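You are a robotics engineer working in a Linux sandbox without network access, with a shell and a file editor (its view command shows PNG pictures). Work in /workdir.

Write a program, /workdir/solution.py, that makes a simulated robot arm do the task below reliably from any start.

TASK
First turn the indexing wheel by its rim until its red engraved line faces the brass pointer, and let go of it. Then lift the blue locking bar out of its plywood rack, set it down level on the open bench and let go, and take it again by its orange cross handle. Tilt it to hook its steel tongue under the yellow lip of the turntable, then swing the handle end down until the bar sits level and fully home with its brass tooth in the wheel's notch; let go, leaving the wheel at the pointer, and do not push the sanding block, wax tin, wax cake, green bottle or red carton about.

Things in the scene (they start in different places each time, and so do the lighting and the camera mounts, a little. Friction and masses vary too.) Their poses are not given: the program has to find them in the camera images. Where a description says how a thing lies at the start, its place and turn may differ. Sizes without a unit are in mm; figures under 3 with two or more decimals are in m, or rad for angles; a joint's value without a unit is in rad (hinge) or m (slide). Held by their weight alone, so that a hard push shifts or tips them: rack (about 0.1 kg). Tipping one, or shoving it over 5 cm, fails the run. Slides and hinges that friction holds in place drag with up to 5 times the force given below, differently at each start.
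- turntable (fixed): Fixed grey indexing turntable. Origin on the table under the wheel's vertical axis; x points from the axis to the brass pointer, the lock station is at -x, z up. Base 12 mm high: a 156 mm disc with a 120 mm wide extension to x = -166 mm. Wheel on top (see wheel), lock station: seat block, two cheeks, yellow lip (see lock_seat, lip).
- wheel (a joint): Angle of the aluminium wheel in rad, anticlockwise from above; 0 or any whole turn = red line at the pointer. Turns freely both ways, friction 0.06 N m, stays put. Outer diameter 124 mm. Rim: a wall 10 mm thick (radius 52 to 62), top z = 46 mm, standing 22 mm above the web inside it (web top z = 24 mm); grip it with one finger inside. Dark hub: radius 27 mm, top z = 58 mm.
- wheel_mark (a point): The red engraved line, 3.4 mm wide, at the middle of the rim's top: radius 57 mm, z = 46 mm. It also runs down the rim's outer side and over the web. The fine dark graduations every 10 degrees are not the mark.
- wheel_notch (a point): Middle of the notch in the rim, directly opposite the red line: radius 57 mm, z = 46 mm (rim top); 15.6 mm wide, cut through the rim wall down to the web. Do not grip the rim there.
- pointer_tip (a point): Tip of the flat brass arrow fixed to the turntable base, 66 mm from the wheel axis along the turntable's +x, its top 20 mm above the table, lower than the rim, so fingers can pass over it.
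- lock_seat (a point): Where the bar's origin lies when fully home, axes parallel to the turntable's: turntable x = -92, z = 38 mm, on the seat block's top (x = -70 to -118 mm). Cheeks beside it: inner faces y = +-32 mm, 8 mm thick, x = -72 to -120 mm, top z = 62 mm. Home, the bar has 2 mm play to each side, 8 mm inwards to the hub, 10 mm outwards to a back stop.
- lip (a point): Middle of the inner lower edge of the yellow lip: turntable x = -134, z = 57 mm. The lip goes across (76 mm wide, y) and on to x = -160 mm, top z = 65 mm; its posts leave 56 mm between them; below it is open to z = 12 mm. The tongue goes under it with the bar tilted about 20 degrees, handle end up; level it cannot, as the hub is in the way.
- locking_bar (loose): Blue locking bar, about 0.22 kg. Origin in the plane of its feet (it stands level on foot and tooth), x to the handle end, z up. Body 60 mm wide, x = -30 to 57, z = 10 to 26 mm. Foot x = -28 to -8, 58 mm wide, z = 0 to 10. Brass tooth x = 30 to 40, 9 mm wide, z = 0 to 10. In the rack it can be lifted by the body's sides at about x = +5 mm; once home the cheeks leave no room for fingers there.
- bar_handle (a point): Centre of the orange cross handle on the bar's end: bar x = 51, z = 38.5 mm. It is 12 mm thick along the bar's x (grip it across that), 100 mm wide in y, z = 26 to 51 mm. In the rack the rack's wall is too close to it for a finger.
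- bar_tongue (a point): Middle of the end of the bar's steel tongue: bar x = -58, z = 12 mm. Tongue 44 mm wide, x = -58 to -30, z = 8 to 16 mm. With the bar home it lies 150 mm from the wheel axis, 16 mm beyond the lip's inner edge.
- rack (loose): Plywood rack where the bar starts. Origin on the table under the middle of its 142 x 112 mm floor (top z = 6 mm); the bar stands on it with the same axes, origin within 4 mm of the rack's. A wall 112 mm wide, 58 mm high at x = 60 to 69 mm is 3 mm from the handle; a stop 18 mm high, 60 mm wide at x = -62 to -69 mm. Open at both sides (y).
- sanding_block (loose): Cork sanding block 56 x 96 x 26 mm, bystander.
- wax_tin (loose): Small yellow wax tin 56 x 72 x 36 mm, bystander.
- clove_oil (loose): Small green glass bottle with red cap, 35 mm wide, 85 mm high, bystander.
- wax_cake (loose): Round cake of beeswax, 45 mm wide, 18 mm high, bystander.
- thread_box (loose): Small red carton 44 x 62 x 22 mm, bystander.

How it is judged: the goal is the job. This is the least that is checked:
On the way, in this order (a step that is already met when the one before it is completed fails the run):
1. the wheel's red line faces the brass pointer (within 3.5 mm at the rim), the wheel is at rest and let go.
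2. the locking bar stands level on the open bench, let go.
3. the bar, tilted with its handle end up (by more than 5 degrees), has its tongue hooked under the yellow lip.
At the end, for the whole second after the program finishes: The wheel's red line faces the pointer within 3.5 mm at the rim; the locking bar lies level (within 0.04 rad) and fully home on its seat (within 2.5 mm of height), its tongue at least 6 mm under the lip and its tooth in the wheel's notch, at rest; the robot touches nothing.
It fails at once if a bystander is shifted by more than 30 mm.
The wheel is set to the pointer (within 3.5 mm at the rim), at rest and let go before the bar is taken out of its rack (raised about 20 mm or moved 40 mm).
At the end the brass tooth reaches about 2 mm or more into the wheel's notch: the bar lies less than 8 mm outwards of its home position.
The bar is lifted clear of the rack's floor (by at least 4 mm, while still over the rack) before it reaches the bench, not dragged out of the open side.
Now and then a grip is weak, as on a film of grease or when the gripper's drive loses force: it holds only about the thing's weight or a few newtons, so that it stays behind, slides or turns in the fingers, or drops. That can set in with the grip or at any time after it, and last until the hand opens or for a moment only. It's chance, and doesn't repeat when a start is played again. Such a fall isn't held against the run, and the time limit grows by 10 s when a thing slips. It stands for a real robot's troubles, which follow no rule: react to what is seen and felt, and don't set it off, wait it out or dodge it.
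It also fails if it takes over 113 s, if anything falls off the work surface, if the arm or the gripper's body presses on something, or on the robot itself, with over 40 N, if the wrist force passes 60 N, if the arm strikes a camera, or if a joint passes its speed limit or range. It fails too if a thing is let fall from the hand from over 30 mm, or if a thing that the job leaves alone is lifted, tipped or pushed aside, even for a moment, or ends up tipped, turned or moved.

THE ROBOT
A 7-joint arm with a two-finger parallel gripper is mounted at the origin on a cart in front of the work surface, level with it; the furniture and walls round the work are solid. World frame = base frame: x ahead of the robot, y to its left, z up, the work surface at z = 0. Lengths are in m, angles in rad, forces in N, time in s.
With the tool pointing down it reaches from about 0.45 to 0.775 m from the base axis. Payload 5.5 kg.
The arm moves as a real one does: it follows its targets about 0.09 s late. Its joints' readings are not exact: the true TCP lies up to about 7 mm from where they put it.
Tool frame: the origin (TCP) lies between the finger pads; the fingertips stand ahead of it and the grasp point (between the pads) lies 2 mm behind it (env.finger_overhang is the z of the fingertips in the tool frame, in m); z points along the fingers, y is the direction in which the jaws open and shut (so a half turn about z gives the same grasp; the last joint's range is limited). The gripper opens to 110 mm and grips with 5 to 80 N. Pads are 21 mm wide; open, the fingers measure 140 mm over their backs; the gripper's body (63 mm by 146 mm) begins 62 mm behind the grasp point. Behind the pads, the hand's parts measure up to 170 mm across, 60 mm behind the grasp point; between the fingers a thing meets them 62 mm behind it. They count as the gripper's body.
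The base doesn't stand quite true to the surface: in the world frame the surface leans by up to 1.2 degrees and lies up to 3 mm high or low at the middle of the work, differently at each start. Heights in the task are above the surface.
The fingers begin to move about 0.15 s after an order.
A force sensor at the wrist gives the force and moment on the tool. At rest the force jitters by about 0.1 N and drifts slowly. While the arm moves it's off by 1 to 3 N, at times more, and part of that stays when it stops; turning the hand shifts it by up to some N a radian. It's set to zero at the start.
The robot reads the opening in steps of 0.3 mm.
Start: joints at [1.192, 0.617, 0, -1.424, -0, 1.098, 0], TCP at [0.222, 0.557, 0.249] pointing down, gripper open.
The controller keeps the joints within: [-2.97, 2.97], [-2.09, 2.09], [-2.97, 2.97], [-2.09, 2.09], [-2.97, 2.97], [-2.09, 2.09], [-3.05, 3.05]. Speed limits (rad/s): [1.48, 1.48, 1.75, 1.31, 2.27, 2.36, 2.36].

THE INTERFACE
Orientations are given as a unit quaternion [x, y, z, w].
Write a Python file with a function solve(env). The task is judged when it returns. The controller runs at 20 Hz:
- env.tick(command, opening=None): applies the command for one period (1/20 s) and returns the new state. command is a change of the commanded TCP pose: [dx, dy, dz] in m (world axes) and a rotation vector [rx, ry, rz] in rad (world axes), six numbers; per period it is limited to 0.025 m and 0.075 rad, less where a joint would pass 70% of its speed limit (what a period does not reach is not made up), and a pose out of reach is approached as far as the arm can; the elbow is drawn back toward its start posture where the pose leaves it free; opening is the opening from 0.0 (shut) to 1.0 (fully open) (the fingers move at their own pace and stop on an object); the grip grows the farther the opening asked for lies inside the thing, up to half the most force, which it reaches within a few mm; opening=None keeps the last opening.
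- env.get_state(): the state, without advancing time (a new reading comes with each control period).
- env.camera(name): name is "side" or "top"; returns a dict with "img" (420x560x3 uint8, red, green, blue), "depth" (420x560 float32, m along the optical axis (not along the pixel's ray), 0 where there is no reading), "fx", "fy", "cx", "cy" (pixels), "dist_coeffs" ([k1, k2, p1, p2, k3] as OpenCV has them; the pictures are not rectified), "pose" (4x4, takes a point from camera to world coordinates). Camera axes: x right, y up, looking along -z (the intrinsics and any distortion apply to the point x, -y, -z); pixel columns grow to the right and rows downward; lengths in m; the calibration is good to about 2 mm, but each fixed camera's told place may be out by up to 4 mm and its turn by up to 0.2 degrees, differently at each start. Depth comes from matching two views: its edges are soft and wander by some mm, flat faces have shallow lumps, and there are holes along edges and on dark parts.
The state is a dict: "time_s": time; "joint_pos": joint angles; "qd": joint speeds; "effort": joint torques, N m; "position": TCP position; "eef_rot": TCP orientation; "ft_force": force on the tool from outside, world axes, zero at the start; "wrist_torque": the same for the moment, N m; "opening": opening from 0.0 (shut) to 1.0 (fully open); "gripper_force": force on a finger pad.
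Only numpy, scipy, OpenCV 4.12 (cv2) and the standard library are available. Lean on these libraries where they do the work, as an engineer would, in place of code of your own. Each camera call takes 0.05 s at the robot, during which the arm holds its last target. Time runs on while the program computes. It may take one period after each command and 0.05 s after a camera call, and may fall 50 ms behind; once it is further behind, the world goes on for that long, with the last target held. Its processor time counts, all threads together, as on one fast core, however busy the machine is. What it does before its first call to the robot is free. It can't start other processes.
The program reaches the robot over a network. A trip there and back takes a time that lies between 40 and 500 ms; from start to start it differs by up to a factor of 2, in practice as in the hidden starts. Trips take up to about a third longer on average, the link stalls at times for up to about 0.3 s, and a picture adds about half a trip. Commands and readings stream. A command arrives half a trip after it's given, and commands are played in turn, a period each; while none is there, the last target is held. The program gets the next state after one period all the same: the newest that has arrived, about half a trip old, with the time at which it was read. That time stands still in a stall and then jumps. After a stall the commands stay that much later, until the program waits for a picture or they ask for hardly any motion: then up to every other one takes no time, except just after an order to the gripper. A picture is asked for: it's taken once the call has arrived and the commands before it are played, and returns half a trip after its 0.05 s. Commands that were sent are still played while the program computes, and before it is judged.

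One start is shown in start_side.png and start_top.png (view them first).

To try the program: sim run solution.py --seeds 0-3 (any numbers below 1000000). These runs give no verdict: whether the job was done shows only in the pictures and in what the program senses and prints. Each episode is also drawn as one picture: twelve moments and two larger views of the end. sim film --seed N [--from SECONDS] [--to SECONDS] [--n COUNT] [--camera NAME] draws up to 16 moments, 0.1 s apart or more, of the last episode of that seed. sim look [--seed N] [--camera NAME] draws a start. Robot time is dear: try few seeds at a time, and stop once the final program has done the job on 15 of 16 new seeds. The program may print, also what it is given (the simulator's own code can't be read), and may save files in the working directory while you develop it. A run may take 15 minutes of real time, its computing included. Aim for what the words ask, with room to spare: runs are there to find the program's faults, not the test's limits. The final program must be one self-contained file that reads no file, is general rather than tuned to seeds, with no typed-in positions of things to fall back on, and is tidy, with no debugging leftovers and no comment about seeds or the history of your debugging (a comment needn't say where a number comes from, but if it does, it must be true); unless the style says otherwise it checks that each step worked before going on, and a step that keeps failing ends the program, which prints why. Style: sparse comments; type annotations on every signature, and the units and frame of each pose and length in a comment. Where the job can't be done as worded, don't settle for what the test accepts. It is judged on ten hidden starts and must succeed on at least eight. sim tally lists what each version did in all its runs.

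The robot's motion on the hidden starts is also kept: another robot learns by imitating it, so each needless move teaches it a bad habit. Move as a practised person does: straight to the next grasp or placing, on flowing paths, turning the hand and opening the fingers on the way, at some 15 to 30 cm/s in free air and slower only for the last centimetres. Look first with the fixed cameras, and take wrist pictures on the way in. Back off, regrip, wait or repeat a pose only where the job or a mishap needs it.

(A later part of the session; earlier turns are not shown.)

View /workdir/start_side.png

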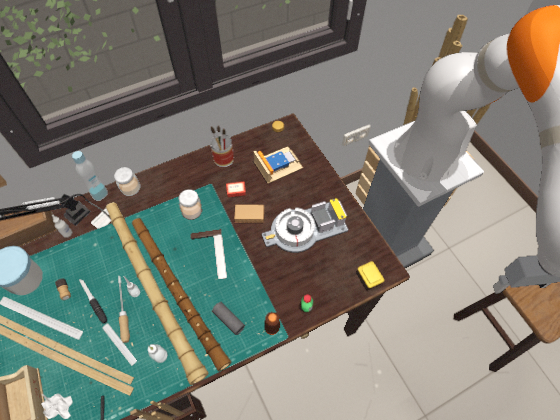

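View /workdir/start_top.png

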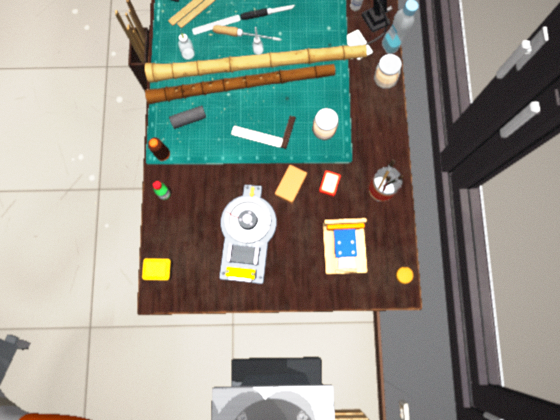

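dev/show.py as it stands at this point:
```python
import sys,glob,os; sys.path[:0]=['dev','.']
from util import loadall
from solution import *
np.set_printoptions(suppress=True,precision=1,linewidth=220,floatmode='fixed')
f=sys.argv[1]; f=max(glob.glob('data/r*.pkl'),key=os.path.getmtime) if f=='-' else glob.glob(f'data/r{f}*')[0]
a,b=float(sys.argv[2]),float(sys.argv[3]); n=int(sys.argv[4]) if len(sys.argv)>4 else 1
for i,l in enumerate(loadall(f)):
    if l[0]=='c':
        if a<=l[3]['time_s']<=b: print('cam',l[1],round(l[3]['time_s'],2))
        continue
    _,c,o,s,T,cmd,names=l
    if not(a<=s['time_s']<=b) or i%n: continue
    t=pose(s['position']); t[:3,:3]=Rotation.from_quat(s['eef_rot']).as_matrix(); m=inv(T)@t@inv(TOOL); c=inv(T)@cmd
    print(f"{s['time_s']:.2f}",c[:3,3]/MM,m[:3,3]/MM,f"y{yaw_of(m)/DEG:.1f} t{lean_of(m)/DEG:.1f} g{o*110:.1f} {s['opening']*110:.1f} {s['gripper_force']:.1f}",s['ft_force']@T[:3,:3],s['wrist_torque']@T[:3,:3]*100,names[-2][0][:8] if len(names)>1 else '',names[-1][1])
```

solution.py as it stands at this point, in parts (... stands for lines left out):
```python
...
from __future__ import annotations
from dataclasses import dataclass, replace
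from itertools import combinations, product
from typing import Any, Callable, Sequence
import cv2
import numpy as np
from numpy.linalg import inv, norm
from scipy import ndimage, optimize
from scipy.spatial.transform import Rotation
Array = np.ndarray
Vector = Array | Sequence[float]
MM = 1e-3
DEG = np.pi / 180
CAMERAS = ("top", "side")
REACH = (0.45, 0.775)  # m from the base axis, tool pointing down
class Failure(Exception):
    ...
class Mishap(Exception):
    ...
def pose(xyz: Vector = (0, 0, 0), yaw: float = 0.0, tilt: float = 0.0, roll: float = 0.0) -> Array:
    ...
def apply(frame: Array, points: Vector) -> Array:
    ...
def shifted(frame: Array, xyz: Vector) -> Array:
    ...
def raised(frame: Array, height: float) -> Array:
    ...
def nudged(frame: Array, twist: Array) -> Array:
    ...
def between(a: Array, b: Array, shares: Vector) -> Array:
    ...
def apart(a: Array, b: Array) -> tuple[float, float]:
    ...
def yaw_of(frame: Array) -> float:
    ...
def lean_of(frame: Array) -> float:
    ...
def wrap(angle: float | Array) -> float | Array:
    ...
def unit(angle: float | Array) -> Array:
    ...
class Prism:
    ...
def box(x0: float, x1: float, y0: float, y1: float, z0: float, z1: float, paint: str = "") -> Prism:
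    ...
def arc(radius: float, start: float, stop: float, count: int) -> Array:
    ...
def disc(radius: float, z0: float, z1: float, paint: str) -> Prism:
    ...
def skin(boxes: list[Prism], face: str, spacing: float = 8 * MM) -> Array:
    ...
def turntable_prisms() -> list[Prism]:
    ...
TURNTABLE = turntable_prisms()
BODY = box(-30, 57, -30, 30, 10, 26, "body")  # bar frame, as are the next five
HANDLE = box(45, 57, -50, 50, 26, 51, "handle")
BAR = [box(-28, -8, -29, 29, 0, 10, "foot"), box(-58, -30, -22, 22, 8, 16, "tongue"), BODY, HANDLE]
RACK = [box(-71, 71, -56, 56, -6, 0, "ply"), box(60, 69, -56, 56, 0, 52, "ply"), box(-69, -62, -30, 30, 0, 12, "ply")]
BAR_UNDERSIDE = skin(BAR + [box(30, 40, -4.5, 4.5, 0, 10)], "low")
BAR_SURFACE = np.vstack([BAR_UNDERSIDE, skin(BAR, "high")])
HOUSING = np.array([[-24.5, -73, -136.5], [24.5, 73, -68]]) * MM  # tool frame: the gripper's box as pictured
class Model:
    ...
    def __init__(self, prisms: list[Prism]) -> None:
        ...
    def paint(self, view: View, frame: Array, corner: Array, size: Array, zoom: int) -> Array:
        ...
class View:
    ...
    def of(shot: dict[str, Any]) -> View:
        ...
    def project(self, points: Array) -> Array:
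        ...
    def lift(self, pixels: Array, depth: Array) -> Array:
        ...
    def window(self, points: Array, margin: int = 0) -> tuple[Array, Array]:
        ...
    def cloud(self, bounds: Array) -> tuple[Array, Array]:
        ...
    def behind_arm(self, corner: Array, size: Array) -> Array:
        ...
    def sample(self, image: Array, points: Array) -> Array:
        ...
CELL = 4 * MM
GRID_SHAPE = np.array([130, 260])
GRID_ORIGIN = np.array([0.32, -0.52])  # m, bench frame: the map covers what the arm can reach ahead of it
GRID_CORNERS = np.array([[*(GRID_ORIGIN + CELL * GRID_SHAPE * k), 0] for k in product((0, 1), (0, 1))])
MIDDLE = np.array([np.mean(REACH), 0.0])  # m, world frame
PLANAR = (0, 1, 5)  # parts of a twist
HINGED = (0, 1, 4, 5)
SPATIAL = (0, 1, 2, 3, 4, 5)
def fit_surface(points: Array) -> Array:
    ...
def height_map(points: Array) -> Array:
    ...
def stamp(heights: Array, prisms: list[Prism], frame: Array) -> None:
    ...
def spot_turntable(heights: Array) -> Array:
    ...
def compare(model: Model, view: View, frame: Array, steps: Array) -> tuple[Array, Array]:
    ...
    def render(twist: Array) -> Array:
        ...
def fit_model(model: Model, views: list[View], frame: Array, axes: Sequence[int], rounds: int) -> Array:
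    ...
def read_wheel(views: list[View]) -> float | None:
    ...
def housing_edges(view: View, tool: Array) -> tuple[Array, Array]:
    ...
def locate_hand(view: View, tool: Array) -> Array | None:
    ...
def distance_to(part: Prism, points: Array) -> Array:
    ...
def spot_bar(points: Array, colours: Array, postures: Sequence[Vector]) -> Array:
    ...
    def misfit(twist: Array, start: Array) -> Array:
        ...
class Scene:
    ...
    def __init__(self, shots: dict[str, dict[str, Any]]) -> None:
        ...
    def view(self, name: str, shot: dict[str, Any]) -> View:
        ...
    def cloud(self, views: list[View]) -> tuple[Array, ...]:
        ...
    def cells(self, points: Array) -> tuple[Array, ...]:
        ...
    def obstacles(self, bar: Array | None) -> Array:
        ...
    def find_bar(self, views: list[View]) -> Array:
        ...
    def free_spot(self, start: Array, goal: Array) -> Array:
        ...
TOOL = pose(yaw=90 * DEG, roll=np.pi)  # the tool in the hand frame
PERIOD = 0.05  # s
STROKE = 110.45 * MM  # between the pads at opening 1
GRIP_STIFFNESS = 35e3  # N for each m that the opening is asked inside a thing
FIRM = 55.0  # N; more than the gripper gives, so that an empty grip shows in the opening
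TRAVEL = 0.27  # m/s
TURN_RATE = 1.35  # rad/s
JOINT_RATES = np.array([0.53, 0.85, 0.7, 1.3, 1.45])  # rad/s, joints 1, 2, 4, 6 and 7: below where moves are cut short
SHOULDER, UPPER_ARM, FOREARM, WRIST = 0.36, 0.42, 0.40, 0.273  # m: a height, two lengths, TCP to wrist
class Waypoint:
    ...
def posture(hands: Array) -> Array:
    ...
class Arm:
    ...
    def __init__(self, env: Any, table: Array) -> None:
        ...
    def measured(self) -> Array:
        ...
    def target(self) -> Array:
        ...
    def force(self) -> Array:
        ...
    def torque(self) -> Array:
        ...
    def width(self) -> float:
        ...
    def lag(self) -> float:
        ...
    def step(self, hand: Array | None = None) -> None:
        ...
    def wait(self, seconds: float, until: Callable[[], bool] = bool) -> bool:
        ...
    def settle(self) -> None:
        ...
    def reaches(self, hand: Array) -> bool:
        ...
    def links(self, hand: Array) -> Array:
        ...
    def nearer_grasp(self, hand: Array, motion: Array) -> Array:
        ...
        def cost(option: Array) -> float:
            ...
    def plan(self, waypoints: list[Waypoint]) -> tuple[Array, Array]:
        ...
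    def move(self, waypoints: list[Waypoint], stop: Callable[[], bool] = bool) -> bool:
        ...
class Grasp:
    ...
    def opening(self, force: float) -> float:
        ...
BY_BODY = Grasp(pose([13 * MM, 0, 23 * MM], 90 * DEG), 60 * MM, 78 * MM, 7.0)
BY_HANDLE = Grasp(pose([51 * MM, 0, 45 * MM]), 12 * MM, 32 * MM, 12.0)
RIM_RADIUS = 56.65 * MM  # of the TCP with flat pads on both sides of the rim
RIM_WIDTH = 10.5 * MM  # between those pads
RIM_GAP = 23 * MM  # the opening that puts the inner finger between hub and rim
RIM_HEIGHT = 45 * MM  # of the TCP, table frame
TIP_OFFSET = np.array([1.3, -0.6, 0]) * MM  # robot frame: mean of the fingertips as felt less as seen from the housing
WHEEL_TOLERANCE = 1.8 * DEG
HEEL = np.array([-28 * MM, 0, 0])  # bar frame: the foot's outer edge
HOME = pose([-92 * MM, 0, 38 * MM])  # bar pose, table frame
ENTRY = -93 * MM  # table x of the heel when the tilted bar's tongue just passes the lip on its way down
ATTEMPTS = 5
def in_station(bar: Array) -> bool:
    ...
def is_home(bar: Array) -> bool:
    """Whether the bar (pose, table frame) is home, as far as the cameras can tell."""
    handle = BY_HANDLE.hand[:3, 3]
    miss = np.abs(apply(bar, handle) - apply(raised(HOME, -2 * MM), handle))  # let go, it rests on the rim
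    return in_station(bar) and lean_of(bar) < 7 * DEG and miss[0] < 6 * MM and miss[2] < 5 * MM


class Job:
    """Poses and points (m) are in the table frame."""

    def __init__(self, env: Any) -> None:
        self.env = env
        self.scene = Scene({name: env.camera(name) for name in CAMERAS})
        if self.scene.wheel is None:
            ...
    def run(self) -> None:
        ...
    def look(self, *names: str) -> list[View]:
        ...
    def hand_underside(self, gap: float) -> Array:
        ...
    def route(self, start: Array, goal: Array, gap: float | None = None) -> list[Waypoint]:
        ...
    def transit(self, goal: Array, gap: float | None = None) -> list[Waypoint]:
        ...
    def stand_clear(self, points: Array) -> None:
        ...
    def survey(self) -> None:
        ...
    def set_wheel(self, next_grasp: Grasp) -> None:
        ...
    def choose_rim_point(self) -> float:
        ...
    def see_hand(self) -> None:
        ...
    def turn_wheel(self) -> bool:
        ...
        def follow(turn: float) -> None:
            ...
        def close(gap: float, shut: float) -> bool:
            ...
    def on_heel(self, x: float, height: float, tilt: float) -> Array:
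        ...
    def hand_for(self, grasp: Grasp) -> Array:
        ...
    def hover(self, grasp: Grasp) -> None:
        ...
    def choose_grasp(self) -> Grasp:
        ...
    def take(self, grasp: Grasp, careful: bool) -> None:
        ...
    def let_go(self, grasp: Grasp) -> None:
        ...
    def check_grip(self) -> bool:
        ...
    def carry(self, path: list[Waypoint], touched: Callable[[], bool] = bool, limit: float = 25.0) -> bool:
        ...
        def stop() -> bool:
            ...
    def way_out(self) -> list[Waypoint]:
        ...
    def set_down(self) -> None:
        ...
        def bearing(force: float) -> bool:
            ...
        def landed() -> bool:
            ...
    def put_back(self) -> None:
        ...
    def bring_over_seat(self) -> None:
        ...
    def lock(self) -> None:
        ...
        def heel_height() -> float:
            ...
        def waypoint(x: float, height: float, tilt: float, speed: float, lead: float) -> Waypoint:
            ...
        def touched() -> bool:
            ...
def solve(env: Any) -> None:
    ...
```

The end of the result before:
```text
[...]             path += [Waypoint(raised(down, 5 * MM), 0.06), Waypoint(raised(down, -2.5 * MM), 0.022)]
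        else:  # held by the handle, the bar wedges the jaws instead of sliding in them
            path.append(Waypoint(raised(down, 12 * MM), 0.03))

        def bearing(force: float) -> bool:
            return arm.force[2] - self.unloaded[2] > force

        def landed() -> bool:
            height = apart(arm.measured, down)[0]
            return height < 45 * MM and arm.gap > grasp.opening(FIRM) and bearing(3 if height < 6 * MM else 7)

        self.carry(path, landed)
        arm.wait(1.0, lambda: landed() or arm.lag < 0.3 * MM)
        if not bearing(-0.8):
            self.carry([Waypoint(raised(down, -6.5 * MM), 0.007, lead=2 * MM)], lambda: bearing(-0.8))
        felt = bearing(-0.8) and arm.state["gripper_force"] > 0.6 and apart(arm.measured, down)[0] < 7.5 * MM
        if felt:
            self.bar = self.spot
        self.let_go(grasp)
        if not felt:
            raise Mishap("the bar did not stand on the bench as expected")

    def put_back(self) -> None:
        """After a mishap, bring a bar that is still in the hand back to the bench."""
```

```bash
cd /workdir && sed -n 805,822p solution.py; echo ......; sed -n 1098,1171p solution.py; cat dev/rec.py dev/fa.py dev/fb.py dev/fc.py; cat dev/t9.py; sim tally
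```

```text
        """Points (m, hand frame) on the fingertips and under the housing, at an opening (m)."""
        tip, face = -self.env.finger_overhang / MM, gap / 2 / MM
        return skin([box(face, face + 15, -11, 11, tip, 0), box(-face - 15, -face, -11, 11, tip, 0),
                     box(-73, 73, -25, 25, 62, 136)], "low")

    def route(self, start: Array, goal: Array, gap: float | None = None) -> list[Waypoint]:
        """A taut arc between two hand poses over whatever stands between, changing the opening (m) on the way."""
        points = np.vstack([self.hand_underside(g) for g in np.linspace(self.arm.gap, gap or self.arm.gap, 3)])
        if self.held:
            points = np.vstack([points, apply(inv(self.held.hand), BAR_UNDERSIDE)])
        heights = self.scene.obstacles(None if self.held else self.bar)
        hands = between(start, goal, np.linspace(0, 1, 21))
        swept = np.stack([apply(hand, points) for hand in hands])
        needed = np.maximum((heights[self.scene.cells(swept)] + 14 * MM - swept[..., 2]).max(1), 0)
        lifts = needed.copy()
        for i, j in combinations(range(len(hands)), 2):
            lifts[i:j + 1] = np.maximum(lifts[i:j + 1], np.linspace(needed[i], needed[j], j - i + 1))
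        path = [Waypoint(raised(hand, lift)) for hand, lift in zip(hands, lifts)] + [Waypoint(goal)]
......

    def put_back(self) -> None:
        """After a mishap, bring a bar that is still in the hand back to the bench."""
        for _ in range(2):
            if self.held:
                self.arm.gap = self.held.opening(FIRM)
                try:
                    self.arm.move([Waypoint(raised(self.arm.measured, MM), 0.03)])
                    self.arm.wait(0.4)
                    self.set_down()
                except Mishap as mishap:
                    print(f"While putting the bar back: {mishap}.")
        if self.held:
            raise Failure("the bar is stuck")

    def bring_over_seat(self) -> None:
        """Lift the bar, tilting it on the way, to just above the cheeks."""
        grasp = self.held.hand
        path = self.way_out()
        path += self.route(path[-1].hand, self.on_heel(ENTRY, 42 * MM, self.tilt) @ grasp)
        self.carry(path + [Waypoint(self.on_heel(ENTRY, 29 * MM, self.tilt) @ grasp, 0.05, self.held.opening(25))])
        self.arm.settle()

    def lock(self) -> None:
        """Lower the tilted bar until its heel is on the seat, slide the tongue under the lip, swing down, let go."""
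        arm, grasp = self.arm, self.held

        def heel_height() -> float:
            return apply(arm.measured @ inv(grasp.hand), HEEL)[2] - HOME[2, 3]

        def waypoint(x: float, height: float, tilt: float, speed: float, lead: float) -> Waypoint:
            return Waypoint(self.on_heel(x, height, tilt) @ grasp.hand, speed, lead=lead)

        start = apply(arm.target @ inv(grasp.hand), HEEL)[2] - HOME[2, 3]
        free_force, free_torque, contact = arm.force, arm.torque, None

        def touched() -> bool:
            nonlocal contact
            if contact is None and arm.force[2] - free_force[2] > (7 if heel_height() > 6 * MM else 3):
                contact = heel_height()
            return contact is not None

        arm.gap = grasp.opening(25)
        self.carry([waypoint(ENTRY, min(start, 4 * MM), self.tilt, 0.018, 8 * MM),
                    waypoint(ENTRY, -7 * MM, self.tilt, 0.007, 3 * MM)], touched)
        if contact is None:
            raise Mishap("the bar did not meet the seat")
        if contact > 6 * MM:
            arm.wait(0.3)
            load = arm.force - free_force
            lever = (arm.torque[0] - free_torque[0] - 0.225 * load[1]) / max(load[2], 5.0)  # m, table y of the contact
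            if abs(lever) > 15 * MM:
                self.sideways -= np.sign(lever) * 3.5 * MM
            raise Mishap("the bar was stopped above the seat")
        rub = arm.force[1] - free_force[1]
        if abs(rub) > 2.5:  # the bar has been led in by a cheek
            self.sideways += np.sign(rub) * 1.2 * MM + rub / 6e3

        home = apply(HOME, HEEL)[0]
        path = [waypoint(ENTRY - 3 * MM, contact + MM, self.tilt, 0.03, np.inf),
                waypoint(home + 8 * MM, contact + MM, 0.8 * self.tilt, 0.035, 16 * MM),
                waypoint(home, contact + MM, 0.55 * self.tilt, 0.025, 14 * MM),
                waypoint(home, contact + 0.3 * MM, 0, 0.018, 9 * MM)]
        path[1].gap = grasp.opening(grasp.light)
        self.carry(path)
        self.let_go(grasp)
        self.bar = HOME


def solve(env: Any) -> None:
    try:
        Job(env).run()
    except Failure as reason:
        print(f"Stopped: {reason}.")
import sys, pickle, os, time, hashlib, numpy as np
sys.path.insert(0,'/workdir')
import solution
np.set_printoptions(suppress=True,precision=2,linewidth=200)
class Rec:
    def __init__(s,env): s.e=env; s.finger_overhang=env.finger_overhang; s.f=None; s.job=None; s.hook=None
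    def w(s,x): pickle.dump(x,s.f); s.f.flush()
    def get_state(s): return s.e.get_state()
    def camera(s,n):
        c=s.e.camera(n)
        if s.f is None:
            tag=hashlib.md5(np.round(c['pose'],3).tobytes()).hexdigest()[:4]
            name=f'/workdir/data/r{int(time.time())%100000}_{tag}.pkl'; print('log',name); s.f=open(name,'wb')
        s.w(('c',n,c,s.e.get_state())); return c
    def tick(s,c,o=None):
        if s.hook: o=s.hook(s,o)
        st=s.e.tick(c,o)
        fr=sys._getframe(1); arm=fr.f_locals.get('self'); names=[]
        while fr and fr.f_code.co_name!='solve': names.append((fr.f_code.co_name,fr.f_lineno)); fr=fr.f_back
        s.names=names; s.arm=arm
        s.w(('t',np.array(c),o,st,arm.table.copy(),arm.command.copy(),names)); return st
from solution import *
e=lambda T:np.r_[T[:3,3]/MM,Rotation.from_matrix(T[:3,:3]).as_euler('ZYX',True)]
def trace(cls,name,after):
    f=getattr(cls,name)
    def g(self,*a,**k):
        T=self.arm.table.copy(); r=f(self,*a,**k); print(f"{self.arm.state['time_s']:.1f}",name,*after(self,T)); return r
    setattr(cls,name,g)
if not hasattr(Job,'traced'):
    Job.traced=True
    trace(Job,'see_hand',lambda j,T:[(inv(j.arm.table)@T)[:3,3]/MM,'wheel',round(j.wheel/DEG,1),'spot',e(j.spot)[[0,1,3]],'tilt',round(j.tilt/DEG)])
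    _sh=Job.see_hand
    def sh(self): _sh(self); self.T0=self.arm.table.copy()
    Job.see_hand=sh
    trace(Job,'set_wheel',lambda j,T:[round(j.wheel/DEG,2),'axis',(inv(j.T0)@j.arm.table)[:2,3]/MM])
    trace(Job,'set_down',lambda j,T:[])
    trace(Job,'lock',lambda j,T:['z',round(j.arm.target[2,3]/MM-83.2,2),'F',j.arm.force-j.unloaded])
    trace(Job,'survey',lambda j,T:[e(j.bar),round(j.wheel/DEG,2)])
def touch(job,x,y,z,span=5):
    arm=job.arm; h=pose([x,y,z+11*MM],yaw_of(arm.target))
    arm.move(job.transit(raised(h,30*MM),0.)+[Waypoint(raised(h,span*MM),.05,0.)]); arm.wait(.6); f=arm.force[2]
    arm.move([Waypoint(raised(h,-span*MM),.0015,lead=.7*MM)],lambda:arm.force[2]-f>1.5)
    r=(arm.measured[2,3]-11*MM)/MM; arm.move([Waypoint(raised(h,30*MM),.1)]); return r
def solve(env,probe=False,hook=None):
    r=Rec(env); r.hook=hook
    try:
        job=r.job=Job(r); job.run()
        if probe: probe(job)
    except Failure as f: print('Stopped',f)


def injector(faults):
    """faults: list of (phase, condition(job), opening mm, ticks or None until the hand opens) or callables, in order"""
    st={'on':None}; faults=list(faults)
    def hook(r,o):
        names=[n[0] for n in getattr(r,'names',[])]
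        if st['on'] is None and faults and faults[0][0] in names and faults[0][1](r.job):
            f=faults.pop(0); print(f"{r.job.arm.state['time_s']:.1f} INJECT",f[0],e(r.job.bar))
            if callable(f[2]): f[2](r.job)
            else: st['on']=[f[2],f[3] or 10**6]
        if st['on']:
            g,n=st['on']; st['on'][1]-=1
            if n<=0 or o*STROKE>(g+3)*MM: st['on']=None
            else: return g*MM/STROKE
        return o
    return hook
import sys; sys.path[:0]=['/workdir','/workdir/dev']
import rec
from solution import *
def solve(env): rec.solve(env,None,rec.injector(F))
F=[('follow',lambda j:j.arm.target[0,3]>.015,10.9,None),
('set_down',lambda j:True,60.2,14),
('bring_over_seat',lambda j:True,lambda j:setattr(j,'sideways',.0032) or None,0)]
import sys; sys.path[:0]=['/workdir','/workdir/dev']
import rec
from solution import *
def solve(env): rec.solve(env,None,rec.injector(F))
F=[('set_down',lambda j:norm(j.arm.target[:2,3]-j.scene.racked[:2,3])>.05,60.3,8),
('lock',lambda j:j.bar[2,3]<.062,13.5,8)]
import sys; sys.path[:0]=['/workdir','/workdir/dev']
import rec
from solution import *
def solve(env): rec.solve(env,None,rec.injector(F))
F=[('bring_over_seat',lambda j:abs(j.arm.target[1,3])<.09,13.5,8)]
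import sys; sys.path[:0]=['dev','.']
from t7 import *
import solution
f=solution.spot_bar
def g(*a):
    b=f(*a); g.last=b; return b
solution.spot_bar=g
for tag in sys.argv[1:]:
    for S,vs,tm in surveys(tag):
        b=S.find_bar(vs)
        if norm(b[:2,3])<.15: print(tag,round(tm,1),'icp',e(g.last),'fit',e(b),'handle',apply(b,BY_HANDLE.hand[:3,3])/MM,is_home(b),in_station(b))
version 1, cap.py: 6 runs, on seeds 0-5; peak wrist force 0 N, highest fall 0 mm, largest shift of a thing to be left alone 0 mm
version 2, dev/exp1.py: 1 runs, on seeds 1; peak wrist force 61 N, highest fall 0 mm, largest shift of a thing to be left alone 0 mm
version 3, dev/exp1.py: 1 runs, on seeds 1; peak wrist force 33 N, highest fall 0 mm, largest shift of a thing to be left alone 0 mm
version 4, dev/rec.py: 2 runs, on seeds 1,3; peak wrist force 61 N, highest fall 0 mm, largest shift of a thing to be left alone 0 mm
version 5, dev/exp2.py: 1 runs, on seeds 2; peak wrist force 33 N, highest fall 0 mm, largest shift of a thing to be left alone 0 mm
version 6, dev/recp.py: 3 runs, on seeds 3-5; peak wrist force 23 N, highest fall 0 mm, largest shift of a thing to be left alone 0 mm
version 7, dev/fa.py: 1 runs, on seeds 6; peak wrist force 52 N, highest fall 0 mm, largest shift of a thing to be left alone 0 mm
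version 8, dev/fb.py: 1 runs, on seeds 7; peak wrist force 16 N, highest fall 16 mm, largest shift of a thing to be left alone 0 mm
version 9, dev/fc.py: 1 runs, on seeds 8; peak wrist force 50 N, highest fall 2 mm, largest shift of a thing to be left alone 0 mm
The program as it stands hasn't run.
```

```bash
cd /workdir && python3 - <<'E'
s=open('solution.py').read()
old=s[s.index('    handle = BY_HANDLE.hand[:3, 3]\n    miss'):s.index('class Job:')]
new='''    handle = BY_HANDLE.hand[:3, 3]
    inwards, _, above = apply(bar, handle) - apply(HOME, handle)
    return in_station(bar) and abs(inwards) < 6 * MM and above < 3 * MM  # the rim keeps it from lying lower


'''
s=s.replace(old,new)
open('solution.py','w').write(s)
E
export OMP_NUM_THREADS=1 OPENBLAS_NUM_THREADS=1; ls -t data | head -12; python3 dev/t9.py $(ls -t data/r*.pkl | head -6 | sed 's/.*_//;s/.pkl//') 2>&1 | tail -20
```

```text
r16933_fe65.pkl
r16852_80c4.pkl
r16667_a820.pkl
r16471_1f5d.pkl
r16471_2853.pkl
r16471_d824.pkl
r15695_1f5d.pkl
r15582_acb1.pkl
r15525_1ee6.pkl
exp1.pkl
cap5.pkl
cap4.pkl
Traceback (most recent call last):
  File "/workdir/dev/t9.py", line 9, in <module>
    for S,vs,tm in surveys(tag):
                   ~~~~~~~^^^^^
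  File "/workdir/dev/t7.py", line 5, in surveys
    L=loadall(glob.glob(f'data/r{tag}*')[0]); C=[l for l in L if l[0]=='c']; S=Scene({l[1]:l[2] for l in C[:2]})
              ~~~~~~~~~~~~~~~~~~~~~~~~~~^^^
IndexError: list index out of range
```

```bash
cd /workdir && export OMP_NUM_THREADS=1 OPENBLAS_NUM_THREADS=1; python3 dev/t9.py 16933 16852 16667 16471_1f5d 16471_2853 16471_d824 2>&1 | tail -20
```

```text
16933 27.7 icp [-90.9 -18.3  55.8  -9.7  18.4 -32.9] fit [-89.6 -23.3  59.9 -11.   14.4 -32.6] handle [-27.3 -10.8  84. ] False False
16933 53.0 icp [-89.4   1.   36.4   2.5  -0.2  -3.5] fit [-90.1  -0.7  37.4  -0.    1.1  -0. ] handle [-38.2  -0.7  81.4] True True
16852 31.3 icp [-71.7  -1.5  41.3   1.7  -6.6   4.9] fit [-73.1   0.3  40.5   1.1  -5.4   0.1] handle [-26.6   1.1  90.1] False True
16852 38.1 icp [-75.2  -1.4  41.8  -5.5  -3.7   0.1] fit [-73.1   0.   40.7   0.8  -5.3  -0.4] handle [-26.4   1.   90.2] False True
16471_1f5d 26.0 icp [-89.3   2.3  37.1   0.8  -1.9   0. ] fit [-91.9  -0.3  37.6  -0.4   0.8  -0. ] handle [-40.2  -0.6  81.8] True True
16471_2853 26.4 icp [-90.1  -2.2  36.2  -1.2   2.8  -1.8] fit [-93.    0.8  36.8  -0.5   2.6   0. ] handle [-40.    0.3  79.5] True True
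16471_d824 26.3 icp [-94.8  -2.1  37.7   6.3   2.5  -1.3] fit [-96.8  -0.8  35.7  -0.2   4.9  -0.3] handle [-42.1  -0.8  76.1] True True
```

```bash
cd /workdir && sim run dev/rec.py --seeds 9-10 2>&1 | tail -40
```

```text
seed 9: ran (28.1 s, 0.63 s of it while the program computed)
  peaks (forces smoothed over 0.04 s; joint_speed as a share of its limit): {'wrist_N': 21.41, 'joint_speed': 0.53}
  printed:
    log /workdir/data/r17454_5d7d.pkl
    3.7 see_hand [9.93 2.84 2.71] wheel 131.2 spot [-128.22 -132.22  -10.  ] tilt 18
    11.2 set_wheel -0.47 axis [ 1.22 -1.56]
    14.6 set_down
    24.5 lock z -1.13 F [-0.1   0.13  3.55]
    26.6 survey [-94.09   0.49  36.17  -0.25   4.05  -0.04] 0.64
    The bar is home and the wheel is at the pointer.
seed 10: ran (30.92 s, 0.65 s of it while the program computed)
  peaks (forces smoothed over 0.04 s; joint_speed as a share of its limit): {'wrist_N': 17.09, 'joint_speed': 0.54}
  printed:
    log /workdir/data/r17454_2e90.pkl
    4.1 see_hand [2.84 7.6  2.63] wheel 110.4 spot [ -18.64 -252.05   10.  ] tilt 18
    11.8 set_wheel -0.79 axis [0.18 0.54]
    15.4 set_down
    27.1 lock z -0.82 F [0.15 0.18 2.63]
    29.4 survey [-94.     0.07  36.34   0.17   3.56   0.02] 0.24
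    The bar is home and the wheel is at the pointer.
seed 9 drawn, picture: /workdir/pics/film_19_9.png
seed 10 drawn, picture: /workdir/pics/film_19_10.png
2 run
```

View /workdir/pics/film_19_10.png

```bash
cd /workdir && export OMP_NUM_THREADS=1 OPENBLAS_NUM_THREADS=1; python3 dev/show.py 17454_2e90 15 30 4
```

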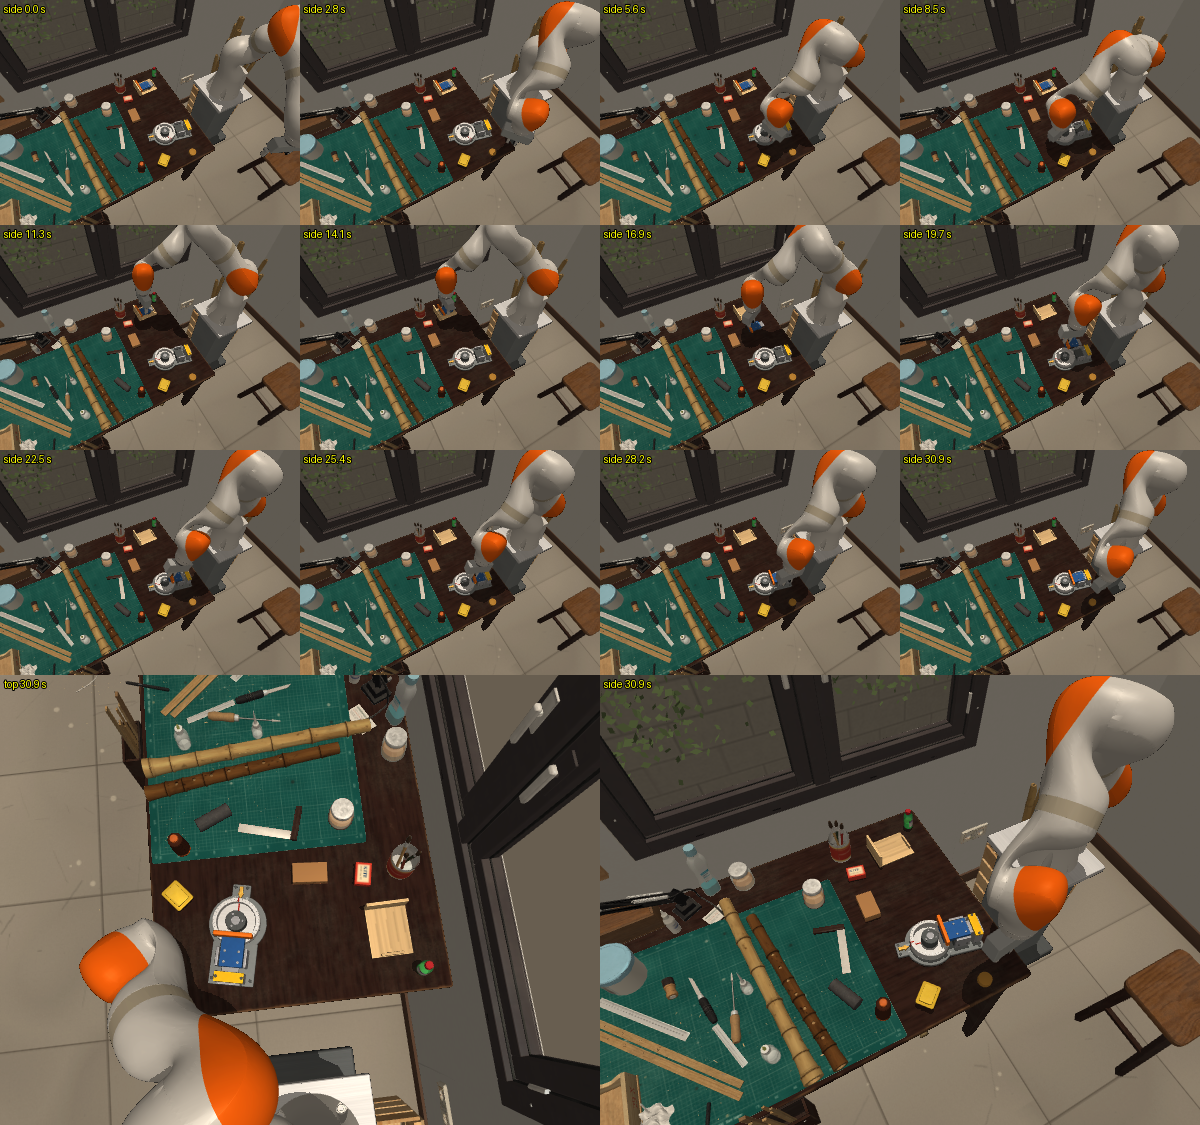

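```text
15.11 [  -5.8 -249.8   20.5] [  -5.9 -249.8   23.4] y100.0 t0.0 g59.6 60.0 14.5 [ 0.8  0.3 -2.3] [-0.1  0.0 -0.8] g 776
15.28 [  -5.8 -249.8   20.5] [  -5.5 -249.7   21.4] y100.0 t0.0 g77.7 59.7 8.3 [-0.5  1.0 14.0] [15.9 12.1  7.8] g 776
15.50 [  -5.8 -249.8   21.5] [  -5.5 -249.7   20.8] y100.0 t0.0 g77.7 59.7 8.0 [-0.7  1.0 14.4] [13.9 14.1  7.9] take 782
15.71 [  -5.3 -249.7   41.0] [  -5.7 -249.8   20.7] y100.0 t0.0 g77.7 66.6 0.0 [-0.2 -0.0  0.3] [-0.1 -0.8  0.0] take 782
15.89 [  -1.1 -249.0   70.7] [  -5.9 -249.8   21.9] y100.0 t0.0 g31.9 77.5 0.0 [ 0.5  0.0 -1.6] [ 0.4 -1.2 -1.0] take 782
16.10 [   5.3 -247.8   76.0] [  -5.3 -249.7   42.2] y98.3 t0.0 g31.9 77.8 0.0 [ 1.3 -1.6 -0.1] [-0.4  0.9  1.1] take 782
16.30 [  11.7 -246.7   76.0] [  -0.7 -249.0   70.1] y88.0 t0.0 g31.9 57.8 0.0 [0.1 0.4 1.6] [-0.4  0.2 -0.0] take 782
16.51 [  18.2 -245.6   76.0] [   5.7 -247.8   75.9] y72.2 t0.0 g31.9 32.2 0.0 [-0.2  0.3  0.4] [1.1 1.6 0.1] take 782
16.70 [  24.6 -244.4   76.0] [  11.8 -246.7   76.0] y57.4 t0.0 g31.9 31.9 0.0 [-0.2  0.7  1.4] [0.6 0.1 0.2] take 782
16.90 [  30.1 -243.5   71.0] [  18.3 -245.6   76.0] y41.9 t0.0 g31.9 31.9 0.0 [ 0.3 -0.2  0.3] [ 0.6  0.2 -0.0] take 782
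17.11 [  31.6 -243.2   53.6] [  25.0 -244.4   75.9] y25.9 t0.0 g31.9 31.9 0.0 [ 0.3  0.9 -0.1] [ 0.8  1.6 -0.9] take 782
17.27 [  31.6 -243.2   45.5] [  29.7 -243.6   71.7] y15.0 t0.0 g31.9 31.9 0.0 [-0.5  0.7  1.7] [ 2.0 -1.0 -0.6] take 782
17.48 [  31.6 -243.2   45.0] [  31.5 -243.2   55.5] y10.3 t0.0 g10.4 31.9 0.0 [ 1.6 -0.2 -0.5] [ 1.8 -0.1 -0.0] take 782
17.70 [  31.6 -243.2   45.0] [  31.5 -243.2   45.7] y10.0 t0.0 g10.4 31.9 0.0 [ 0.2 -0.3 -0.5] [1.4 0.4 0.9] take 782
17.91 [  31.6 -243.2   45.0] [  31.6 -243.2   45.0] y10.0 t0.0 g10.4 31.9 0.0 [ 0.8 -0.2 -0.2] [1.0 1.0 1.0] take 782
18.10 [  31.6 -243.2   45.0] [  31.6 -243.2   45.0] y10.0 t0.0 g10.4 11.9 40.0 [ 0.4 -0.4  2.4] [-5.5 35.0  3.1] take 782
18.31 [  31.6 -243.1   46.4] [  31.6 -243.2   45.0] y10.0 t0.0 g10.4 11.9 40.0 [ 0.3 -0.1  2.1] [-4.4 34.1  2.9] bring_ov 783
18.51 [  28.9 -233.1   60.0] [  31.6 -243.2   45.0] y10.0 t0.0 g10.4 11.9 40.0 [ 0.2 -0.1  2.0] [-3.7 33.5  1.9] bring_ov 783
18.71 [  18.5 -193.0   82.1] [  31.4 -242.9   47.1] y10.0 t0.0 g10.4 11.9 40.0 [ 0.8 -0.3 -3.4] [-1.9 -7.5  0.3] bring_ov 783
18.90 [   6.1 -145.3  104.0] [  28.5 -231.5   60.7] y9.5 t0.9 g10.4 11.9 40.0 [ 1.3 -2.3 -2.5] [-16.4  -9.1   0.9] bring_ov 783
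19.11 [ -6.2 -98.0 125.5] [  17.9 -189.9   83.4] y7.8 t4.0 g10.4 11.9 40.0 [-0.9 -0.3 -3.3] [ 0.8  7.2 -0.0] bring_ov 783
19.30 [-18.1 -52.4 139.9] [   6.0 -144.3  104.5] y6.0 t7.3 g10.4 11.9 40.0 [-0.5 -0.0 -1.6] [-0.1 17.2  0.9] bring_ov 783
19.50 [-28.4 -13.0 144.9] [ -6.3 -97.0 125.6] y4.1 t10.8 g11.2 11.9 40.0 [ 1.1 -0.1 -0.5] [ 1.4 29.8  1.3] bring_ov 783
19.71 [-31.7  -0.2 139.5] [-18.7 -49.7 140.1] y2.1 t14.3 g11.2 11.9 40.0 [ 1.2  2.3 -0.9] [ 1.7 40.5  1.6] bring_ov 783
19.91 [-31.8  -0.0 134.5] [-28.6 -12.1 144.3] y0.6 t17.1 g11.2 11.9 40.0 [ 0.7  1.5 -1.5] [17.3 54.5  4.9] bring_ov 783
20.11 [-31.8  -0.0 134.2] [-31.9  -0.3 138.9] y0.1 t17.9 g11.2 11.9 25.3 [ 0.2  0.6 -3.1] [ 4.0 55.7  1.9] bring_ov 783
20.31 [-31.8  -0.0 134.2] [-31.9  -0.1 134.5] y0.0 t18.0 g11.2 11.9 25.3 [ 0.5  0.3 -2.3] [-0.0 53.0  1.0] bring_ov 783
20.51 [-31.8  -0.0 133.9] [-31.9  -0.0 134.1] y0.0 t18.0 g11.2 11.9 25.3 [ 0.7 -0.2 -1.7] [-1.2 52.2  1.4] g 784
20.70 [-31.8  -0.0 131.5] [-31.9  -0.0 134.1] y0.0 t18.0 g11.2 11.9 25.3 [ 0.8 -0.3 -1.8] [ 0.2 51.3  2.4] g 784
20.91 [-31.8  -0.0 127.9] [-31.8  -0.0 133.7] y0.0 t18.0 g11.2 11.9 25.3 [ 0.6 -0.2 -1.9] [ 0.6 52.5  1.0] g 784
21.11 [-31.8  -0.0 125.8] [-31.8  -0.0 131.2] y0.0 t18.0 g11.2 11.9 25.3 [ 0.7 -0.2 -1.4] [ 0.6 52.7  0.9] g 784
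21.30 [-31.8  -0.0 123.1] [-31.9  -0.0 127.8] y0.0 t18.0 g11.2 11.9 25.3 [ 0.8 -0.2 -1.9] [ 0.5 53.1  1.2] g 784
21.48 [-31.8  -0.0 119.9] [-31.8  -0.1 125.8] y0.0 t18.0 g11.2 11.9 25.3 [ 0.9 -0.2 -2.1] [ 1.5 52.9  1.0] g 784
21.68 [-31.8  -0.0 117.6] [-31.8  -0.0 123.1] y0.0 t18.0 g11.2 11.9 25.3 [ 0.3  0.5 -1.8] [-0.1 53.2  0.7] g 784
21.90 [-31.8  -0.0 114.8] [-31.8  -0.1 119.8] y0.0 t18.0 g11.2 11.9 25.3 [ 0.8 -0.7 -2.0] [ 0.2 53.1  2.2] g 784
22.11 [-31.8  -0.0 112.0] [-31.8  -0.0 117.3] y-0.0 t18.0 g11.2 11.9 25.3 [ 0.5 -0.4 -1.7] [ 0.4 52.2  1.6] g 784
22.30 [-31.8  -0.0 109.7] [-31.8  -0.0 114.7] y0.0 t18.0 g11.2 11.9 25.3 [ 0.8 -0.4 -1.4] [-0.7 52.6  1.2] g 784
22.49 [-31.8  -0.0 109.7] [-31.8  -0.0 112.0] y0.0 t18.0 g11.2 11.9 25.3 [ 0.9 -0.2 -1.9] [ 0.2 53.3  0.2] g 784
22.71 [-31.8  -0.0 108.4] [-31.9  -0.0 109.8] y0.0 t18.0 g11.2 11.9 25.3 [ 0.8 -0.3 -2.3] [ 0.4 53.1  1.1] g 784
22.91 [-31.8  -0.0 107.1] [-31.8  -0.0 109.6] y-0.0 t18.0 g11.2 11.9 25.3 [ 0.8 -0.1 -1.9] [-1.1 51.9  2.0] g 784
23.11 [-31.8  -0.0 106.5] [-31.8  -0.0 108.2] y0.0 t18.0 g11.2 11.9 25.3 [ 0.8 -0.5 -1.9] [-0.0 53.4  1.9] g 784
23.31 [-31.8  -0.0 105.2] [-31.8  -0.0 107.0] y0.0 t18.0 g11.2 11.9 25.3 [ 0.9 -0.3 -2.0] [ 0.0 52.9  1.0] g 784
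23.51 [-31.8  -0.0 104.1] [-31.8  -0.1 106.3] y0.0 t18.0 g11.2 11.9 25.3 [ 0.6  0.2 -1.9] [ 0.3 52.2  0.6] g 784
23.71 [-31.8  -0.0 103.2] [-31.8  -0.0 105.0] y0.0 t18.0 g11.2 11.9 25.3 [ 0.6  0.2 -1.9] [ 0.1 54.2  2.4] g 784
23.91 [-31.8  -0.0 102.0] [-31.7   0.0 104.1] y-0.0 t18.0 g11.2 11.9 26.2 [ 1.9 -0.0  3.7] [-6.6 30.1  2.3] g 784
24.11 [-32.5  -0.0 102.8] [-31.4   0.1 103.4] y-0.0 t18.0 g11.2 11.9 29.7 [ 2.6 -0.2  8.9] [-11.9  12.3   1.9] g 784
24.30 [-36.7  -0.0 104.2] [-31.3   0.2 102.6] y-0.0 t18.1 g11.6 11.9 33.5 [ 3.3 -0.6 13.1] [-15.1  -5.1   1.4] g 784
24.51 [-42.7   0.0 102.6] [-32.4   0.1 103.3] y-0.0 t18.0 g11.6 11.9 27.9 [ 2.5 -0.4  8.7] [-7.0 12.3  1.5] g 784
24.71 [-45.4  -0.0 101.3] [-37.2  -0.0 104.0] y0.0 t17.2 g11.6 11.9 12.3 [ 1.1 -0.2 -1.2] [-0.5 49.4  3.4] g 784
24.91 [-47.8   0.0  99.1] [-42.8  -0.0 102.4] y0.0 t15.5 g11.6 11.9 12.0 [ 0.6 -0.0 -1.6] [ 0.3 46.9  1.5] g 784
25.09 [-49.1  -0.0  96.1] [-45.5  -0.0 101.1] y0.0 t14.4 g11.6 11.9 12.0 [ 0.7  0.0 -2.1] [ 1.1 42.0  2.1] g 784
25.30 [-49.1  -0.0  95.7] [-47.9  -0.0  98.9] y0.0 t12.5 g11.6 11.9 12.0 [ 0.6 -0.1 -2.5] [-0.2 36.5  2.1] g 784
25.51 [-48.0   0.0  93.2] [-49.0  -0.1  96.2] y-0.0 t10.2 g11.6 11.9 12.0 [ 0.9 -0.5 -1.8] [-0.4 26.8  1.1] g 784
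25.69 [-46.8  -0.0  91.2] [-49.1  -0.0  95.5] y0.0 t9.7 g11.6 11.9 12.0 [-0.1 -0.1 -1.8] [ 0.1 26.9  1.2] g 784
25.89 [-45.9  -0.0  89.9] [-48.1  -0.0  93.1] y0.0 t7.9 g11.6 11.9 12.1 [ 1.2 -0.5 -1.2] [-0.4 21.1  1.8] g 784
26.11 [-44.4  -0.0  87.6] [-46.8  -0.0  91.1] y-0.0 t6.4 g11.6 11.9 12.2 [ 0.7  0.2 -0.3] [-0.5 24.1  0.7] g 784
26.27 [-43.4  -0.0  86.1] [-46.1   0.0  90.1] y0.0 t5.7 g11.6 11.9 12.4 [ 0.1 -0.3  0.3] [-1.4 22.0 -0.1] g 784
26.50 [-42.9  -0.0  85.3] [-44.4   0.0  87.6] y-0.0 t3.8 g11.6 11.9 13.1 [0.5 0.2 1.4] [ 4.6 27.8 -1.6] g 784
26.71 [-41.4  -0.0  82.9] [-43.4   0.0  86.0] y-0.0 t2.6 g11.6 11.9 13.4 [0.7 0.4 1.5] [ 6.7 30.5 -3.4] g 784
26.88 [-41.0  -0.0  82.4] [-42.9   0.0  85.3] y0.0 t2.1 g11.6 11.9 13.4 [-0.0  0.2  1.7] [ 4.3 26.0 -2.2] g 784
27.11 [-41.0   0.0  82.4] [-41.4   0.0  82.9] y-0.0 t0.4 g31.9 11.9 14.3 [0.5 0.2 1.8] [-0.8 35.7 -2.3] g 784
27.31 [-41.0  -0.0  85.4] [-41.0   0.0  82.4] y-0.0 t0.0 g31.9 11.9 14.3 [0.2 0.1 3.2] [-7.5 36.4 -1.3] g 788
27.51 [-46.6   6.8 106.6] [-41.0  -0.0  82.5] y-0.0 t0.0 g31.9 30.3 0.0 [ 0.8 -0.1 -0.1] [0.7 0.5 2.3] g 788
27.71 [-73.7  39.7 121.3] [-41.6   0.5  90.9] y0.1 t0.0 g31.9 31.9 0.0 [ 1.4 -2.0 -1.5] [-5.9 -3.6  1.0] g 788
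27.91 [-107.6   80.9  128.9] [-53.5  15.4 112.6] y2.1 t0.0 g31.9 31.9 0.0 [ 1.9 -2.2 -0.5] [-9.7 -8.9  0.5] g 788
28.11 [-140.3  120.7  136.3] [-84.1  52.8 123.6] y7.2 t0.0 g31.9 31.9 0.0 [ 1.1 -2.2 -1.3] [-1.0 -0.9  0.3] g 788
28.31 [-156.3  140.1  139.8] [-118.1   93.9  131.3] y12.9 t0.0 g31.9 31.9 0.0 [ 0.6  1.2 -1.1] [1.0 0.6 0.8] g 788
cam top 28.93
cam side 29.31
```

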